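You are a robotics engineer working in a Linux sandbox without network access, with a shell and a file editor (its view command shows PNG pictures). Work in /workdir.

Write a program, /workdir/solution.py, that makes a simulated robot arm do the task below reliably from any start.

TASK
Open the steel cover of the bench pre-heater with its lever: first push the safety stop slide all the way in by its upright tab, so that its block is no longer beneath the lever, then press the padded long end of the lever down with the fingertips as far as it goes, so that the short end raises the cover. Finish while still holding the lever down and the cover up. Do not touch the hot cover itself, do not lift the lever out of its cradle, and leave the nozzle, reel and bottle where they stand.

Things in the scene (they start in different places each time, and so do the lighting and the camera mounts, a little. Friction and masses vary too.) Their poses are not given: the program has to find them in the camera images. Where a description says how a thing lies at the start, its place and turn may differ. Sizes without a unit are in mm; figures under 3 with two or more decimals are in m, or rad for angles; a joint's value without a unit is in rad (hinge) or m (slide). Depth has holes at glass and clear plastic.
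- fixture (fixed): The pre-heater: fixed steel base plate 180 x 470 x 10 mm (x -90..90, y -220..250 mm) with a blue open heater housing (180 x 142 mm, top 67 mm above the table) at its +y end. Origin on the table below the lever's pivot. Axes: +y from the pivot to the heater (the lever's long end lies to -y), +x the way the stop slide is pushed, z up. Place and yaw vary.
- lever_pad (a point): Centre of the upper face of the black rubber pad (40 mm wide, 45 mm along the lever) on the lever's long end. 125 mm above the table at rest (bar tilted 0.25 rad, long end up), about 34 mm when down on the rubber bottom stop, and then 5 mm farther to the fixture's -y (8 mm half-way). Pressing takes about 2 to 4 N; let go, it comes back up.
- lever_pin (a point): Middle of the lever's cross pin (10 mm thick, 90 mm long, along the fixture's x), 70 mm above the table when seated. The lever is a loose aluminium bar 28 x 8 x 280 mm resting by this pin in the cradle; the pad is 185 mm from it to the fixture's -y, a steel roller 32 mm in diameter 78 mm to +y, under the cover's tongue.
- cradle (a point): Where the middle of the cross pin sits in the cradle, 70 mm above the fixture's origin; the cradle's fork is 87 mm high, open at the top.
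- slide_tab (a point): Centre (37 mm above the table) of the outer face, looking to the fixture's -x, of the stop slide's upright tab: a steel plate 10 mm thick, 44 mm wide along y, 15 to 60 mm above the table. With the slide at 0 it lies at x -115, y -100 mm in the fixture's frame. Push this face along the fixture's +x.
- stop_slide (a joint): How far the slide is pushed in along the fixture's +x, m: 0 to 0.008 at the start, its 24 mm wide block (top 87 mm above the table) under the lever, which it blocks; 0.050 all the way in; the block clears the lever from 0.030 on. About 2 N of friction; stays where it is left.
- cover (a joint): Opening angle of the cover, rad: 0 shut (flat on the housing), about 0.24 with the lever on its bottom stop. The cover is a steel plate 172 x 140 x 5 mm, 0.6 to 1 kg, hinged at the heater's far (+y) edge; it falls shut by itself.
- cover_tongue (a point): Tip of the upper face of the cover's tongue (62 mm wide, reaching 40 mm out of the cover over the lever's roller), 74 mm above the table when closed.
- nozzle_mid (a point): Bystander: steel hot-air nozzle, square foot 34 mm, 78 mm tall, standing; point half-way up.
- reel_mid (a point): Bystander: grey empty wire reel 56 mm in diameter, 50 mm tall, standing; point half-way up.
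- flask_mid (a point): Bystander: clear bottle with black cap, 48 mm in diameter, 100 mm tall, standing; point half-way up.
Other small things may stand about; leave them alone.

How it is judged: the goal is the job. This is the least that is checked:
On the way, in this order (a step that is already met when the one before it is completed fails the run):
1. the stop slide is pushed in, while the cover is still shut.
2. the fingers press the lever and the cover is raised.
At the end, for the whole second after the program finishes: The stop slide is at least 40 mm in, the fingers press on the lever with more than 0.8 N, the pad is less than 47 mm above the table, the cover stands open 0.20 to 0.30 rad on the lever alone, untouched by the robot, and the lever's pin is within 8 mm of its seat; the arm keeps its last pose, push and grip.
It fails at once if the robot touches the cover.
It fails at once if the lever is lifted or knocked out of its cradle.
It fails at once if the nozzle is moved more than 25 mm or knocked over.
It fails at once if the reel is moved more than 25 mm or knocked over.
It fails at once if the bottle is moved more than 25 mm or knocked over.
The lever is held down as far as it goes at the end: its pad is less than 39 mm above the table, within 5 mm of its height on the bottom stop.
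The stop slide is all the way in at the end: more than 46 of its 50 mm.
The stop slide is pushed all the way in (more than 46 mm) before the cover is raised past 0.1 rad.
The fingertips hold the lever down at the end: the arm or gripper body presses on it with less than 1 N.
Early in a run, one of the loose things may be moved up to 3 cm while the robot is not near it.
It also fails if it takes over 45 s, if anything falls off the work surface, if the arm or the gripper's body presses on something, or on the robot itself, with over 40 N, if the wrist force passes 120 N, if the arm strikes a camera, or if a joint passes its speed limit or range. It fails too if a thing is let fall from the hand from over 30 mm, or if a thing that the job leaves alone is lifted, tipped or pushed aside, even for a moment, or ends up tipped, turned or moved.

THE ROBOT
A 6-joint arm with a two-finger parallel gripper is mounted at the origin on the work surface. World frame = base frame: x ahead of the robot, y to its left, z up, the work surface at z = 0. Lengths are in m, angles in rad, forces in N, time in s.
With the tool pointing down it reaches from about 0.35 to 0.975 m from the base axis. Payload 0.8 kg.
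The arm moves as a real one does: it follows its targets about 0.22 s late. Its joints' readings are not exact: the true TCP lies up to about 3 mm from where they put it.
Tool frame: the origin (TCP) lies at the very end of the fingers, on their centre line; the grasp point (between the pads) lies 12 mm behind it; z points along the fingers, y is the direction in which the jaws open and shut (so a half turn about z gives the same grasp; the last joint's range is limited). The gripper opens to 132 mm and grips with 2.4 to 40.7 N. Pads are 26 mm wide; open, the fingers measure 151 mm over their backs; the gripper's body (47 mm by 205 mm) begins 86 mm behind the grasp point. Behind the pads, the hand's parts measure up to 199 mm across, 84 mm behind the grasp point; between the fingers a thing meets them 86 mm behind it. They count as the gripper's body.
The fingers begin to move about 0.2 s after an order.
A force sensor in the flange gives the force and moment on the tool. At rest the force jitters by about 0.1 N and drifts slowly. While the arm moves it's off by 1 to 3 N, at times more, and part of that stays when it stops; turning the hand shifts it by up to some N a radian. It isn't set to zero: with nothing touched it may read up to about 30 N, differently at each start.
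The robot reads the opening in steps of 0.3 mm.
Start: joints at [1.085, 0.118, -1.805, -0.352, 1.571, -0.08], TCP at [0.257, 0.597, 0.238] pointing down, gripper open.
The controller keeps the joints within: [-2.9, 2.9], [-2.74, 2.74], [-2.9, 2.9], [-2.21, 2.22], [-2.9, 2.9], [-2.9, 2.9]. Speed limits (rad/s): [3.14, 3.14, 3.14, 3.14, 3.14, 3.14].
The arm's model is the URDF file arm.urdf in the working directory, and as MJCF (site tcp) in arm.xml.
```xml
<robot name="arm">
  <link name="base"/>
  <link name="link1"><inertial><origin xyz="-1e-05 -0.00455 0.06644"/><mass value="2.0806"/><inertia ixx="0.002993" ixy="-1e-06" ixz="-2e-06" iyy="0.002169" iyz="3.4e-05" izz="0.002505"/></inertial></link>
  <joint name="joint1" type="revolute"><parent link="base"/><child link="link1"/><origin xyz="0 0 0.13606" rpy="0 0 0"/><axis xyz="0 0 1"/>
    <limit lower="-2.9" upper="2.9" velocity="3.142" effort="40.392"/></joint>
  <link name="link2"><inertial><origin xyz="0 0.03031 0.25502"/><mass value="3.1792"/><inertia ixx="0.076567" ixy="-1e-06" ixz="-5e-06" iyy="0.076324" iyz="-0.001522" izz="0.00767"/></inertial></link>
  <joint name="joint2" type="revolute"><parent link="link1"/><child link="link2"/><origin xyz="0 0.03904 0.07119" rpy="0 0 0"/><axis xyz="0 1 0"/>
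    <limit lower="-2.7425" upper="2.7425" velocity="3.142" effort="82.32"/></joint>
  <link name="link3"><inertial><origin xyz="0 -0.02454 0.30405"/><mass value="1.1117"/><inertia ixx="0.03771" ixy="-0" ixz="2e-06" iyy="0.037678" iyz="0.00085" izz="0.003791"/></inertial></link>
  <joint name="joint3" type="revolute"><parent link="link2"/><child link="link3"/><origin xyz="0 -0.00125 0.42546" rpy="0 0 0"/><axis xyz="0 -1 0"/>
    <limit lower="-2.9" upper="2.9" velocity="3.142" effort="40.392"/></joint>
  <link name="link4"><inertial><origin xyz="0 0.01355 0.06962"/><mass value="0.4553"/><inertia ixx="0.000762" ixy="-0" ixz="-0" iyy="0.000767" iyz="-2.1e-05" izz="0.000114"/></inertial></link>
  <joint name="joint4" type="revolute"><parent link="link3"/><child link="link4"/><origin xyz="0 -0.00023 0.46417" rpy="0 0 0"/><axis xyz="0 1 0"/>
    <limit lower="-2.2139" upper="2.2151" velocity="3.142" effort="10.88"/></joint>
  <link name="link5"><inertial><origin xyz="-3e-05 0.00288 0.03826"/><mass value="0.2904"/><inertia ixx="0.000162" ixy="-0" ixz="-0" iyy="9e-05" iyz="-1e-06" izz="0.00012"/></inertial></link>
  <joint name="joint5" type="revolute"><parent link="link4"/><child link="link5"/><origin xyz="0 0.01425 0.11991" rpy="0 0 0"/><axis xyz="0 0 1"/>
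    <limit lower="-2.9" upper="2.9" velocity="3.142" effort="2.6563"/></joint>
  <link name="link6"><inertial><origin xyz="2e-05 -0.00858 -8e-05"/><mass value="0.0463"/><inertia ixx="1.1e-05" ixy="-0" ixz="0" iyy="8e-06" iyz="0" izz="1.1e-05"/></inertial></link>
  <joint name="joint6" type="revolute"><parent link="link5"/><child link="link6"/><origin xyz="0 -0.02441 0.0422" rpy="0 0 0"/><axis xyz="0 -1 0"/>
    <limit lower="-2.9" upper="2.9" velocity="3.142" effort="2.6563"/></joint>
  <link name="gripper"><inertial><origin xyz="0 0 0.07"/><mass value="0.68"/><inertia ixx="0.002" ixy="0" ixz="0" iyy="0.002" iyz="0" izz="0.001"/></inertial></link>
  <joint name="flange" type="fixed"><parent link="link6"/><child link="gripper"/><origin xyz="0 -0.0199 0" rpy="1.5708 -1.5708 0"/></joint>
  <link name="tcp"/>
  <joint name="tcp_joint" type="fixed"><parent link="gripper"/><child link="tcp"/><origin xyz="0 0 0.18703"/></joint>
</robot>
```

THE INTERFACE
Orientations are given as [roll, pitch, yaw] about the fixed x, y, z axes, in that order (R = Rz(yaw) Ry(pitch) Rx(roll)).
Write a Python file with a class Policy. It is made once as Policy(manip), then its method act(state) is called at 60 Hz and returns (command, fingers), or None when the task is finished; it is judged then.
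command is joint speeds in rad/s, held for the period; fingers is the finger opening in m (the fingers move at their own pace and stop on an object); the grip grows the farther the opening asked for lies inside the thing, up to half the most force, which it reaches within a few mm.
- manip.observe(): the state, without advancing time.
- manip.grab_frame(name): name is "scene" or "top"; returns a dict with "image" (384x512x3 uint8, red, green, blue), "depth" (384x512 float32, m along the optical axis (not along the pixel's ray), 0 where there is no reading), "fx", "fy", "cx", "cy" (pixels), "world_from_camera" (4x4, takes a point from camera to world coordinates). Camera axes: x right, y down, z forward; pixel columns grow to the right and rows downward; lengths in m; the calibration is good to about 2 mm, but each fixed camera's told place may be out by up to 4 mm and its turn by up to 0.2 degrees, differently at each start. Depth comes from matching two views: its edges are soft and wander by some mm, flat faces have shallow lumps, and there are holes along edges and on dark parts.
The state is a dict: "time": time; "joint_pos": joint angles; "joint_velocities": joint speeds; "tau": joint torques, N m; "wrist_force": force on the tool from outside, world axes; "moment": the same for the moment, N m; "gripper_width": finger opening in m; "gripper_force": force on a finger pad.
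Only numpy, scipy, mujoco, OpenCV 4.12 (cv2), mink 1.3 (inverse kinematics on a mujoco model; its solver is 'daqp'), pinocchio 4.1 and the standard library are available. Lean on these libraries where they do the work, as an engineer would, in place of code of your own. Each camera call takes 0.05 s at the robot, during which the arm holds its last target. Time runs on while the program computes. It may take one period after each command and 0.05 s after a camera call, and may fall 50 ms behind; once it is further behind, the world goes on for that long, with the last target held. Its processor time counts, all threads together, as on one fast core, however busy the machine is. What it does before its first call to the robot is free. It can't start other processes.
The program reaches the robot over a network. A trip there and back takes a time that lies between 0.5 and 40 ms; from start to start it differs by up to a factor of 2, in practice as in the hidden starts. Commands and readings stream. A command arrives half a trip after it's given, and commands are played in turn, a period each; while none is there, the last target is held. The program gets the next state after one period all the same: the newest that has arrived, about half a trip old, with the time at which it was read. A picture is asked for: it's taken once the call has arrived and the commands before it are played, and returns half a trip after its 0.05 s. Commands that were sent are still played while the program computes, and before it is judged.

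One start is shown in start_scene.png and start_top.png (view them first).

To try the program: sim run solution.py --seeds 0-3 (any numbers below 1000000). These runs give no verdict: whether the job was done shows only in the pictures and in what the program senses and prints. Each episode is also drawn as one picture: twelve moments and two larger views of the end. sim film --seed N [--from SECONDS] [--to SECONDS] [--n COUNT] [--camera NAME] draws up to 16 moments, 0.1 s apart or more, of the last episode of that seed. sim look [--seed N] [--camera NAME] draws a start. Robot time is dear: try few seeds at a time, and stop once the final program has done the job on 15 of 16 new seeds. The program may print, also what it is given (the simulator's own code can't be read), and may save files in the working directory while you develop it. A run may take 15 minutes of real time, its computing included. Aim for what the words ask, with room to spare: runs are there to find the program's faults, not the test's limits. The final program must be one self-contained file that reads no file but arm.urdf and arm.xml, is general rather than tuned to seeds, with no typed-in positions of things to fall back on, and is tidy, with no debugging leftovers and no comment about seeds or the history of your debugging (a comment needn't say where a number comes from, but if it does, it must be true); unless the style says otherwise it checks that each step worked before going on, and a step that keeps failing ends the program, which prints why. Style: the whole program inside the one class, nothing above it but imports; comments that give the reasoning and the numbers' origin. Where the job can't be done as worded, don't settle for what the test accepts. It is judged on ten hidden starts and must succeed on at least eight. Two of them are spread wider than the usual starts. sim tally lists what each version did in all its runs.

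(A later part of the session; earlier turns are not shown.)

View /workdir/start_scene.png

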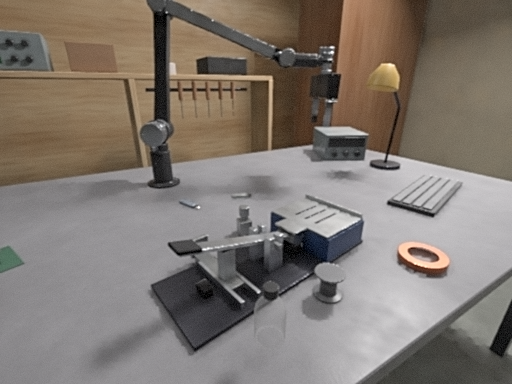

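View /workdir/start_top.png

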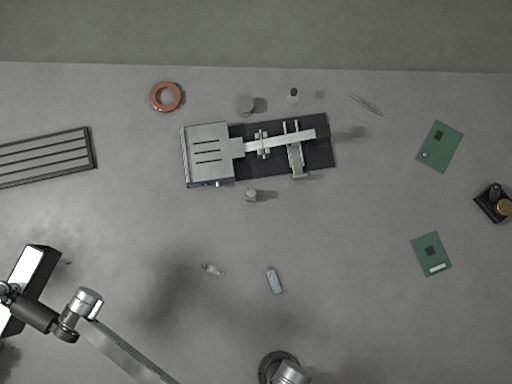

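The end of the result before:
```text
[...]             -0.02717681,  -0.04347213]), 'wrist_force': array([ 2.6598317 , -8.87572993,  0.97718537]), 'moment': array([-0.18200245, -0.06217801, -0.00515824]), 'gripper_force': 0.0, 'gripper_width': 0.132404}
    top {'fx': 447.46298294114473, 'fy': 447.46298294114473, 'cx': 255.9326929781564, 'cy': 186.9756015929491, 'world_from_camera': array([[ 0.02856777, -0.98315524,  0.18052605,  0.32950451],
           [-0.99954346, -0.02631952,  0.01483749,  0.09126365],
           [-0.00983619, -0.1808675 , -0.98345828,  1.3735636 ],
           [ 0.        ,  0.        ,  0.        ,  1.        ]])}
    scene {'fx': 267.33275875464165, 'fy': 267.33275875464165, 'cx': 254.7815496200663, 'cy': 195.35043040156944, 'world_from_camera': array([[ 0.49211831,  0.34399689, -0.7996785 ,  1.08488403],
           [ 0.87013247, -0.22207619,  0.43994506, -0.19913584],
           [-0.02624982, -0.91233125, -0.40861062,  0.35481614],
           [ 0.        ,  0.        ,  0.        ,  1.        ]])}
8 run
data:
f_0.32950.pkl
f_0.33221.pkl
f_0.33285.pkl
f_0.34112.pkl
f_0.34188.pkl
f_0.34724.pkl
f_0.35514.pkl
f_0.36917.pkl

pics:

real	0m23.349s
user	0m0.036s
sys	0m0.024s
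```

```bash
cd /workdir; i=0; for k in 0.34724 0.33221 0.34188 0.35514 0.33285 0.34112 0.36917 0.32950; do mv data/f_$k.pkl data/s$i.pkl; i=$((i+1)); done
cat > v.py <<'E'
import numpy as np,pickle,cv2
rows=[];rs=[]
for i in range(8):
    st,fr=pickle.load(open(f'data/s{i}.pkl','rb'))
    rows.append(fr['top'][0]['image']); rs.append(fr['scene'][0]['image'])
for n,r in(('top',rows),('scene',rs)):
    cv2.imwrite(f'pics/all_{n}.png',np.vstack([np.hstack(r[:3]),np.hstack(r[3:6]),np.hstack(r[6:]+[r[0]*0])])[...,::-1])
E
python3 v.py; python3 -c "import matplotlib"
```

View /workdir/pics/all_top.png

View /workdir/pics/all_scene.png

```text
Traceback (most recent call last):
  File "<string>", line 1, in <module>
    import matplotlib
ModuleNotFoundError: No module named 'matplotlib'
```

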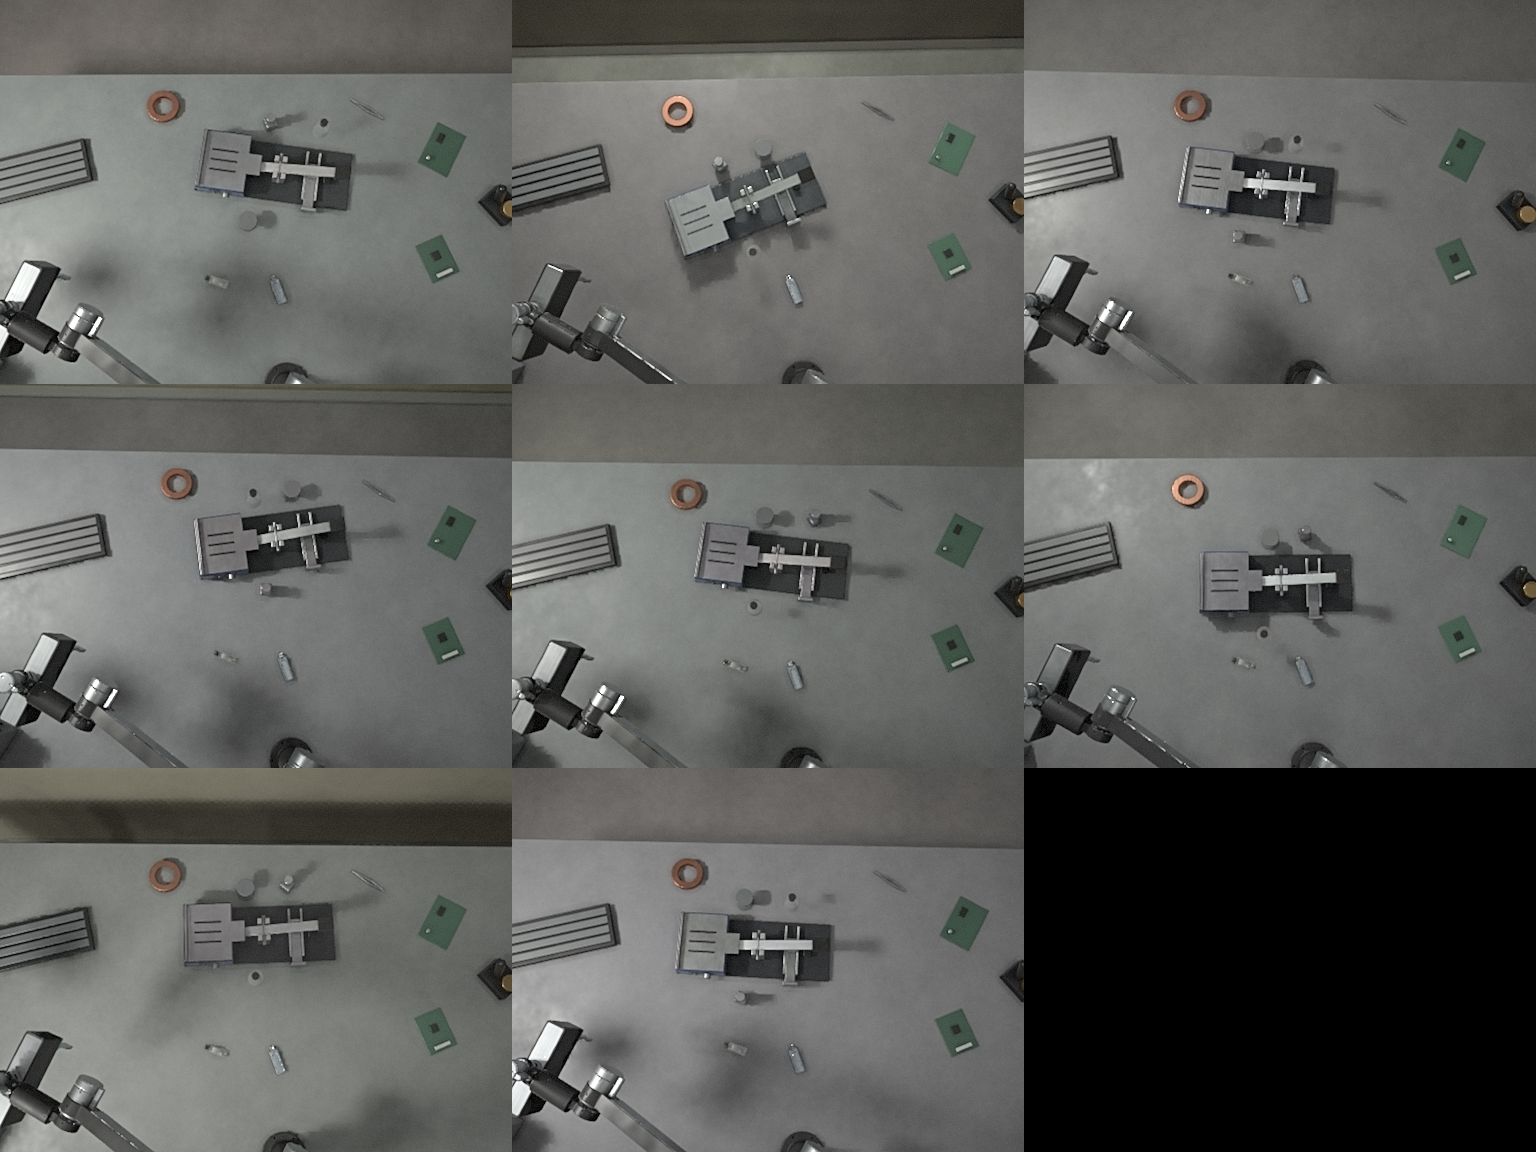

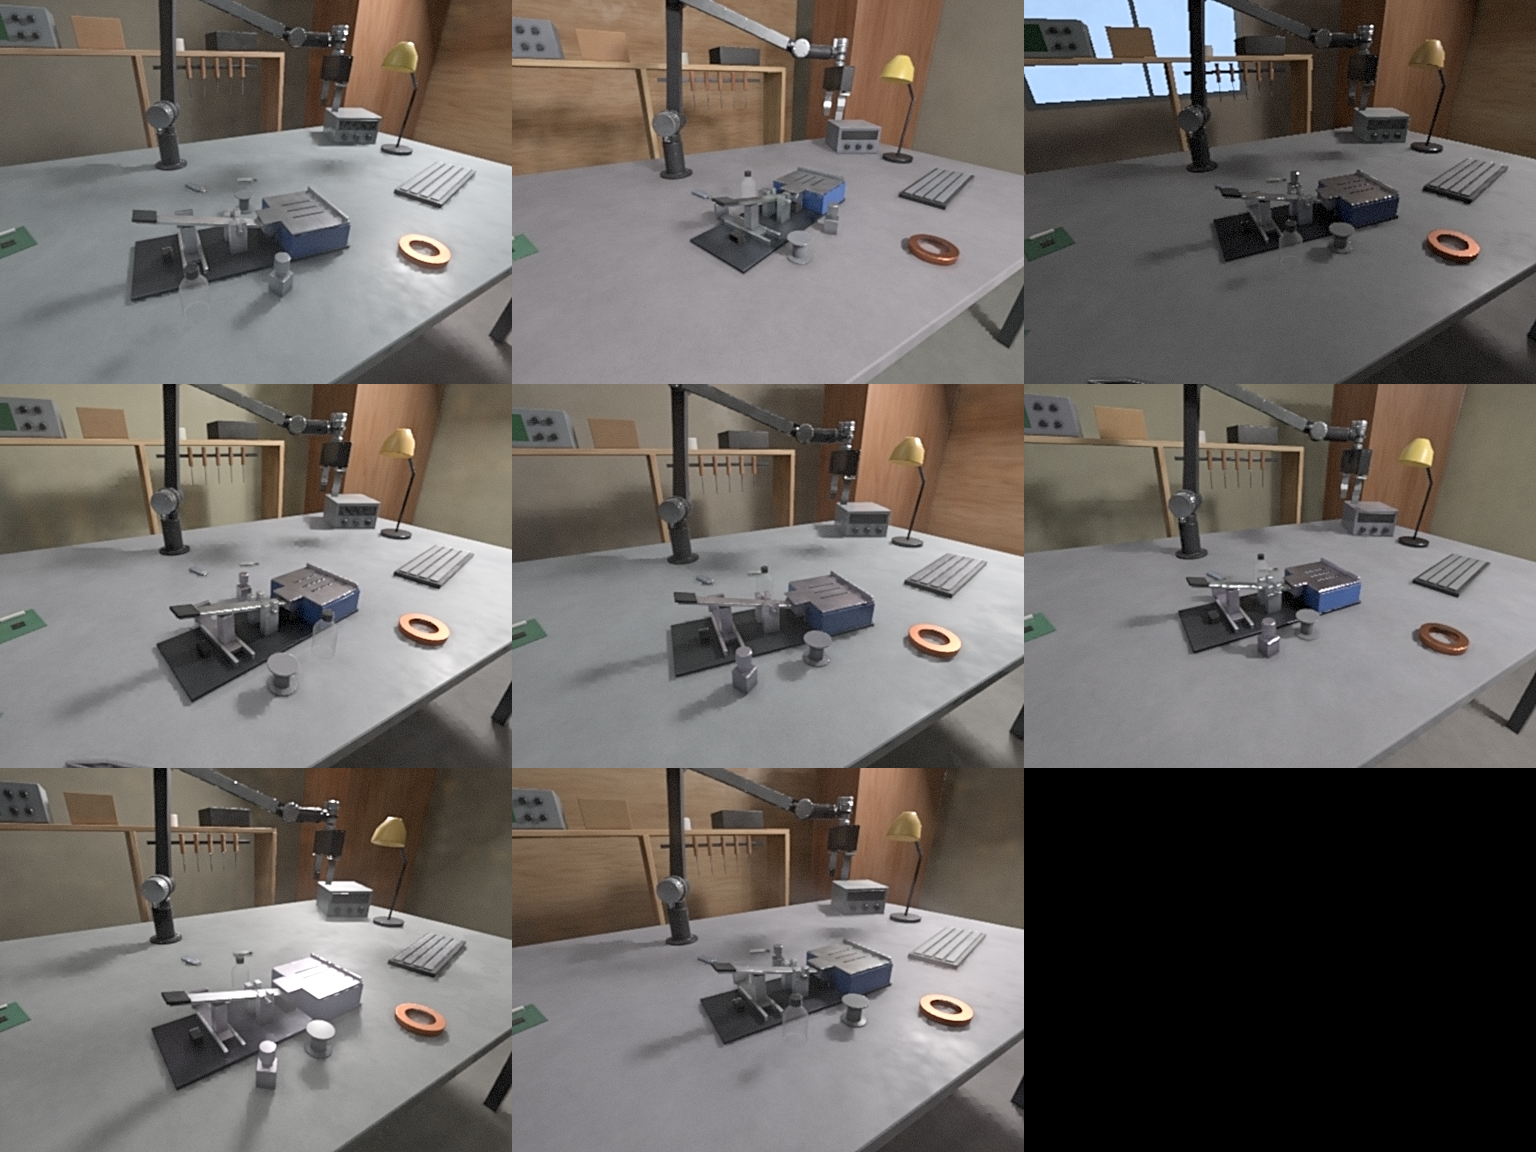

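```bash
cd /workdir; cat > u.py <<'E'
import numpy as np,pickle,cv2
def load(i): return pickle.load(open(f'data/s{i}.pkl','rb'))
def cloud(f,d=None):
    d=f['depth'] if d is None else d
    v,u=np.mgrid[:384,:512]
    p=np.stack([(u-f['cx'])/f['fx']*d,(v-f['cy'])/f['fy']*d,d],-1)
    T=f['world_from_camera']; return p@T[:3,:3].T+T[:3,3]
def col(z,ok,lo=-.01,hi=.14):
    c=cv2.applyColorMap(np.clip((z-lo)/(hi-lo)*255,0,255).astype(np.uint8),cv2.COLORMAP_TURBO); c[~ok]=255; return c
E
cat > v.py <<'E'
from u import *
o=[]
for i in (0,1,6):
    st,fr=load(i); f=fr['top'][0]; P=cloud(f)
    s=np.s_[100:270,140:370]
    o.append(np.hstack([cv2.resize(x[s],None,fx=3,fy=3,interpolation=cv2.INTER_NEAREST) for x in (f['image'][...,::-1],col(P[...,2],f['depth']>0))]))
    a,b=fr['top'][0]['depth'],fr['top'][1]['depth']; ok=(a>0)&(b>0); print(np.median(abs(a-b)[ok]),np.median(P[200:330,320:400,2]),np.std(P[200:330,320:400,2]))
cv2.imwrite('pics/a.png',np.vstack(o))
o=[]
for i in (0,1,6):
    st,fr=load(i); f=fr['scene'][0]; P=cloud(f)
    s=np.s_[150:320,130:370]
    o.append(np.hstack([cv2.resize(x[s],None,fx=3,fy=3,interpolation=cv2.INTER_CUBIC) for x in (f['image'][...,::-1],col(P[...,2],f['depth']>0))]))
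cv2.imwrite('pics/b.png',np.vstack(o))
E
python3 v.py
```

View /workdir/pics/a.png

View /workdir/pics/b.png

```text
0.003505826 -0.002571195918775082 0.0957697253661837
0.0036124587 0.0011764132682151596 0.09709218051274794
0.003488779 0.0003474683429834924 0.09178268701393066
```

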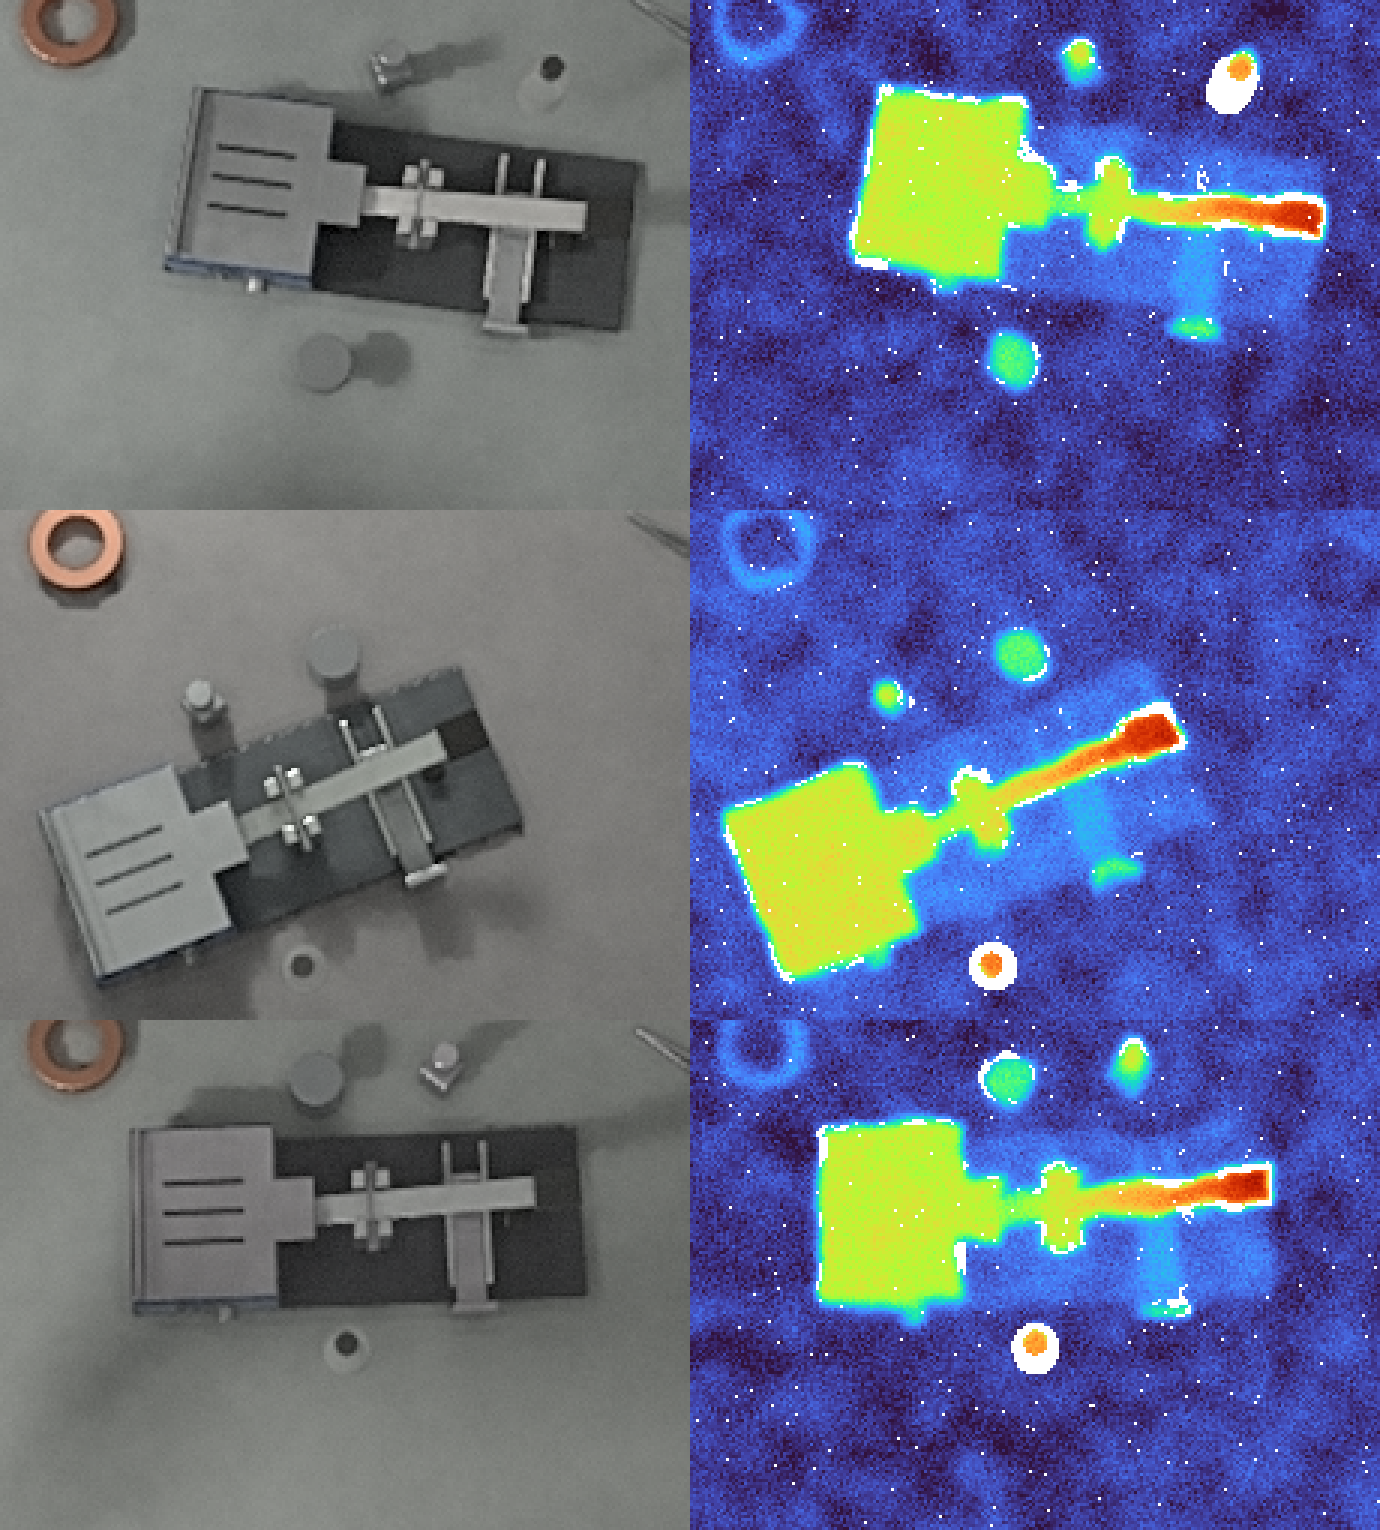

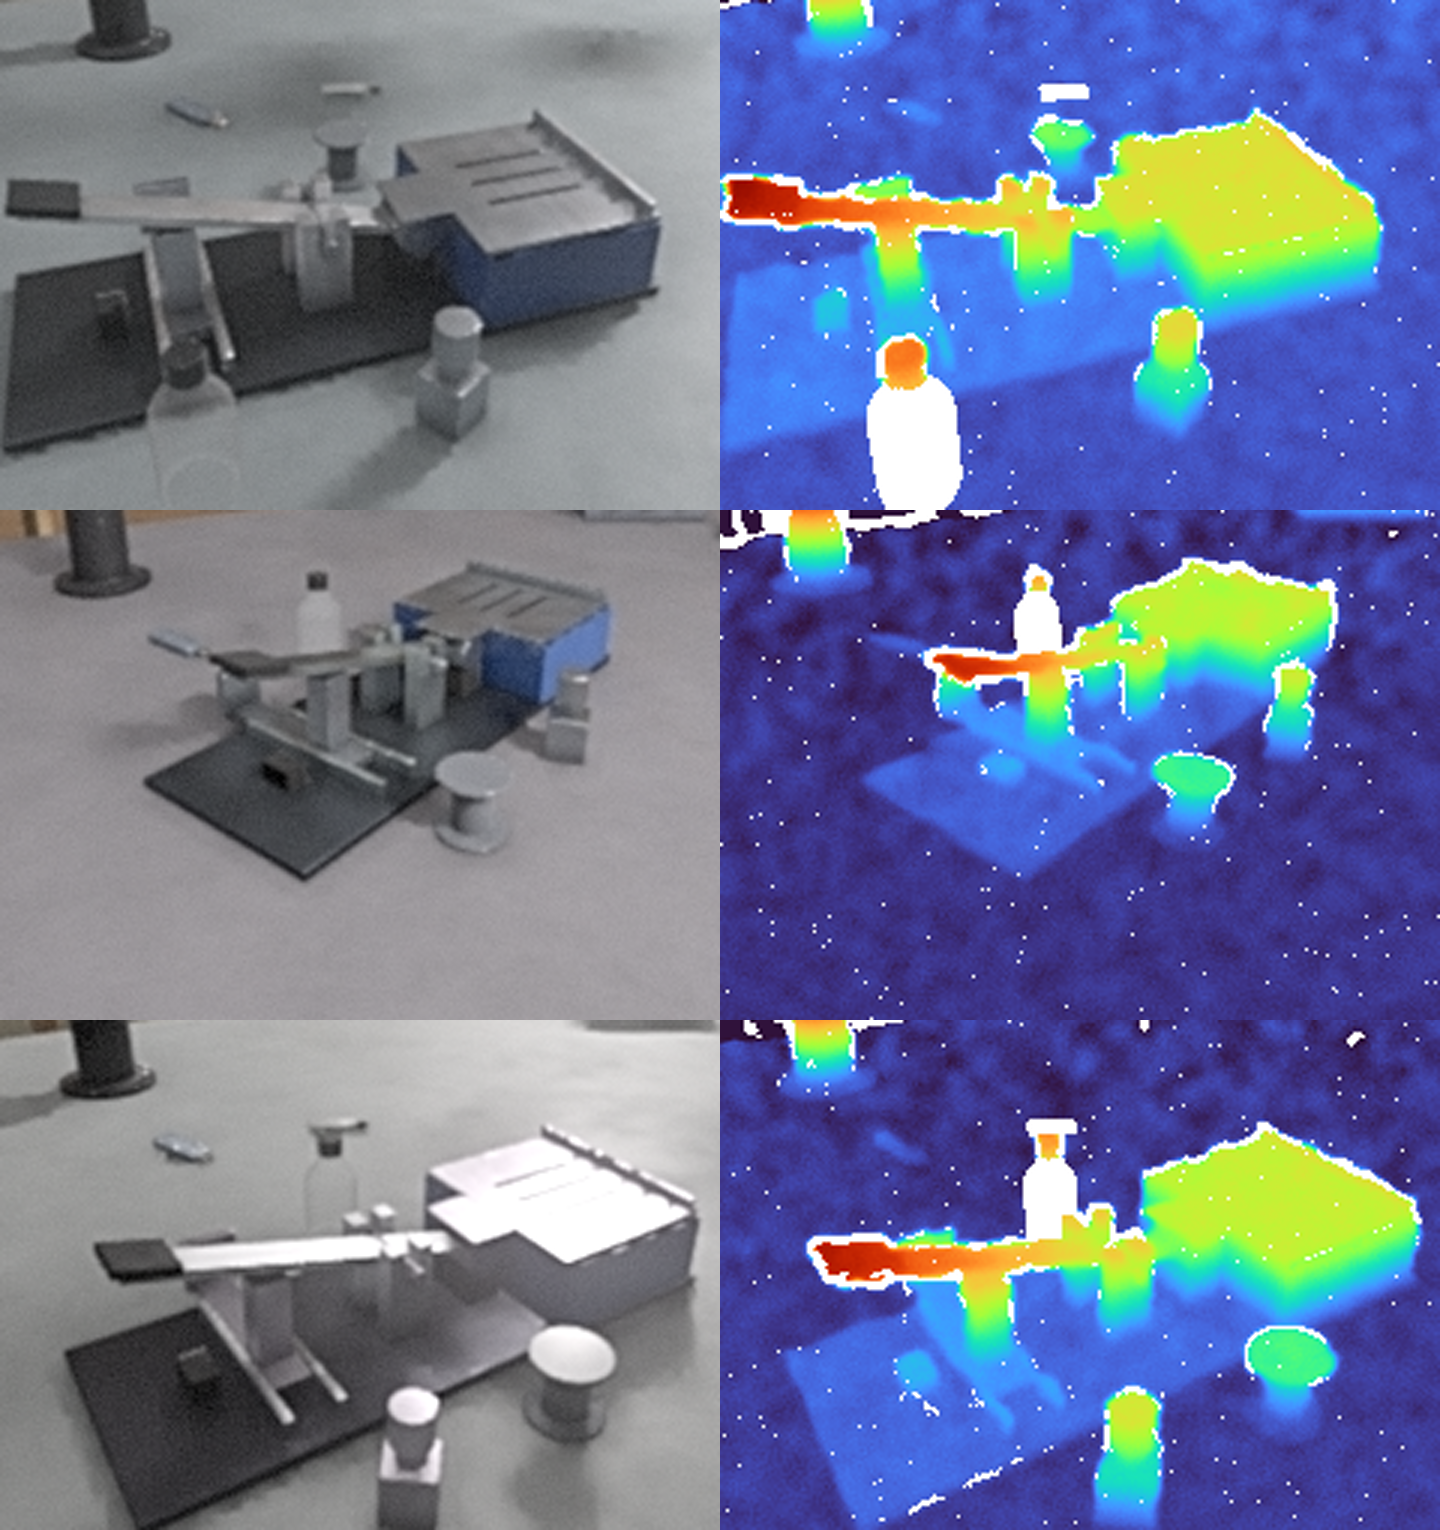

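```bash
cd /workdir; cat > p.py <<'E'
from u import *
import time
from scipy.optimize import least_squares
def pts(frs):
    D=np.stack([f['depth'] for f in frs]); n=(D>0).sum(0); d=D.sum(0)/np.maximum(n,1)
    P=cloud(frs[0],d)[n==len(frs)]
    r=np.hypot(P[:,0],P[:,1]); P=P[(r>.25)&(r<1.05)&(P[:,0]>.2)&(P[:,2]>-.03)&(P[:,2]<.2)]
    T=P[::7]; c=np.zeros(3)
    for tol in(.015,.008,.005):
        A=np.c_[T[:,:2],np.ones(len(T))]; k=abs(T[:,2]-A@c)<tol; c=np.linalg.lstsq(A[k],T[k,2],rcond=None)[0]
    P[:,2]-=P[:,:2]@c[:2]+c[2]; return P,c
def tofix(P,p):
    c,s=np.cos(p[2]),np.sin(p[2]); d=P[:,:2]-p[:2]
    return np.c_[c*d[:,0]+s*d[:,1],-s*d[:,0]+c*d[:,1],P[:,2]]
def box(Q,lo,hi):
    lo,hi=np.array(lo)/1e3,np.array(hi)/1e3
    d=abs(Q-(lo+hi)/2)-(hi-lo)/2
    return np.linalg.norm(np.maximum(d,0),axis=1)+np.minimum(d.max(1),0)
def sdf(Q):
    c,s=np.cos(.25),np.sin(.25); z=Q[:,2]-.07
    L=np.c_[Q[:,0],c*Q[:,1]-s*z,s*Q[:,1]+c*z]
    return np.min([box(Q,(-90,108,-50),(90,250,73)),box(Q,(-31,70,66),(31,120,74)),box(L,(-14,-205,-4),(14,75,4)),box(L,(-20,-207.5,-4),(20,-162.5,9.5))],0)
def coarse(P):
    g=.005; lo=np.array([0,-1.05]); ij=((P[:,:2]-lo)/g).astype(int)
    H=np.zeros((220,421),np.float32); np.maximum.at(H,(ij[:,0],ij[:,1]),P[:,2].astype(np.float32))
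    a=np.arange(-54,55)*g; G=np.stack(np.meshgrid(a,a,indexing='ij'),-1).reshape(-1,2); G=np.c_[G,np.zeros(len(G))]
    best=(1e9,)
    for yaw in np.radians(np.arange(-180,180,4)):
        x,y,_=tofix(G,np.array([0,0,yaw])).T
        h=np.where((abs(x)<.09)&(y>-.22)&(y<.25),.01,0)
        h[(abs(x)<.09)&(y>.108)&(y<.25)|(abs(x)<.031)&(y>.07)&(y<.11)]=.074
        k=(abs(x)<.016)&(y>-.2)&(y<.07); h[k]=.075-.255*y[k]
        m=((abs(x)<.11)&(y>-.24)&(y<.27)).astype(np.float32).reshape(109,109)
        R=cv2.matchTemplate(H,h.astype(np.float32).reshape(109,109),cv2.TM_SQDIFF,mask=m)/m.sum()
        i,j=np.unravel_index(R.argmin(),R.shape)
        if R[i,j]<best[0]: best=(R[i,j],np.array([*(lo+(np.array([i,j])+54.5)*g),yaw]))
    return best
def fine(P,p):
    for it in range(2):
        Q=tofix(P,p); S=P[(Q[:,2]>.035)&(abs(sdf(Q))<.015)]
        p=least_squares(lambda p:sdf(tofix(S,p)),p,loss='soft_l1',f_scale=.002,x_scale=[1,1,5]).x
    return p
if __name__=='__main__':
    A=[[],[]]
    for i in range(8):
        st,fr=load(i); t=time.time(); (T,c),(S,c2)=pts(fr['top']),pts(fr['scene'])
        e,p=coarse(T); t1=time.time(); a=fine(T,p); b=fine(S,a)
        pad=lambda p:(p[:2]+.177*np.array([np.sin(p[2]),-np.cos(p[2])]))*1e3
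        print(i,e**.5,p.round(3),a.round(4),(b-a).round(4),(pad(b)-pad(a)).round(1),c.round(4),c2.round(4),t1-t,time.time()-t1)
        A[0].append(tofix(T,a));A[1].append(tofix(S,b))
    ims=[]
    for Q in A:
        Q=np.vstack(Q); Q=Q[(abs(Q[:,0])<.22)&(abs(Q[:,1])<.27)]; Q=Q[np.argsort(Q[:,2])]
        im=np.full((880,1080,3),255,np.uint8); cc=col(Q[:,2:],np.ones((len(Q),1),bool))[:,0]
        for dx in(0,1):
          for dy in(0,1): im[np.clip(((.22-Q[:,0])*2000).astype(int)+dx,0,879),np.clip(((.27-Q[:,1])*2000).astype(int)+dy,0,1079)]=cc
        sd=np.full((300,1080,3),255,np.uint8); k=abs(Q[:,0])<.03; R=Q[k]
        sd[np.clip(((.14-R[:,2])*2000).astype(int),0,299),((.27-R[:,1])*2000).astype(int)]=0
        s2=np.full((300,1080,3),255,np.uint8); k=abs(Q[:,1]+.1)<.015; R=Q[k]
        s2[np.clip(((.14-R[:,2])*2000).astype(int),0,299),((.27+R[:,0])*2000).astype(int)]=0
        im=np.vstack([im,sd,s2]); im[:,40::100]//=2; im[40:880:100]//=2; im[960:1180:100]//=2;im[1260::100]//=2
        ims.append(im)
    cv2.imwrite('pics/a.png',np.hstack(ims))
E
python3 p.py
```

View /workdir/pics/a.png

```text
0 0.01692289 [ 0.633  0.012 -0.14 ] [ 0.6328  0.008  -0.1419] [-0.0096 -0.0034  0.002 ] [-9.2 -3.4] [ 0.0001  0.0013 -0.0016] [-0.0039  0.0023  0.0065] 3.6122777462005615 0.9217512607574463
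1 0.016744195 [0.542 0.147 0.349] [0.5385 0.1491 0.3458] [ 0.003  -0.0109  0.0113] [  4.8 -10.2] [-0.0006  0.0037  0.0017] [ 0.0005  0.0021 -0.0034] 3.929885149002075 0.861565351486206
2 0.019012015 [ 0.582  0.137 -0.07 ] [ 0.5838  0.1356 -0.1059] [-0.0023 -0.0047  0.0243] [ 2.  -5.1] [ 0.0026 -0.0003  0.0037] [ 0.0004  0.0037 -0.0005] 3.4727835655212402 0.704242467880249
3 0.019090597 [0.662 0.047 0.14 ] [0.6638 0.0486 0.1679] [-0.0042  0.0012 -0.0089] [-5.8  0.9] [-0.0001 -0.0023  0.0109] [ 0.0014 -0.0013 -0.0028] 3.6033401489257812 0.7432606220245361
4 0.018333578 [ 0.612  0.073 -0.07 ] [ 0.6159  0.0723 -0.0958] [-0.0035 -0.0022 -0.0133] [-5.8 -2. ] [-0.0016 -0.0007  0.0042] [-0.0017  0.0011  0.0036] 3.6838879585266113 0.6504764556884766
5 0.016933225 [0.538 0.083 0.   ] [ 0.5372  0.0797 -0.0041] [ 0.0002 -0.0016  0.0187] [ 3.5 -1.6] [-0.0005  0.0004  0.0039] [-0.002  -0.0011 -0.    ] 3.3056254386901855 0.575714111328125
6 0.018037403 [0.658 0.057 0.07 ] [0.6581 0.058  0.0519] [-0.0052 -0.0003 -0.0032] [-5.7 -0.3] [ 0.0021 -0.003  -0.0018] [ 0.0014 -0.0003 -0.0026] 3.778236150741577 0.9208834171295166
7 0.019971933 [0.602 0.137 0.   ] [ 0.6002  0.1359 -0.043 ] [-0.0015 -0.003   0.0079] [-0.1 -3.1] [ 0.002  -0.0005 -0.0062] [-0.0022  0.0005  0.0019] 3.476647138595581 0.6850354671478271
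```

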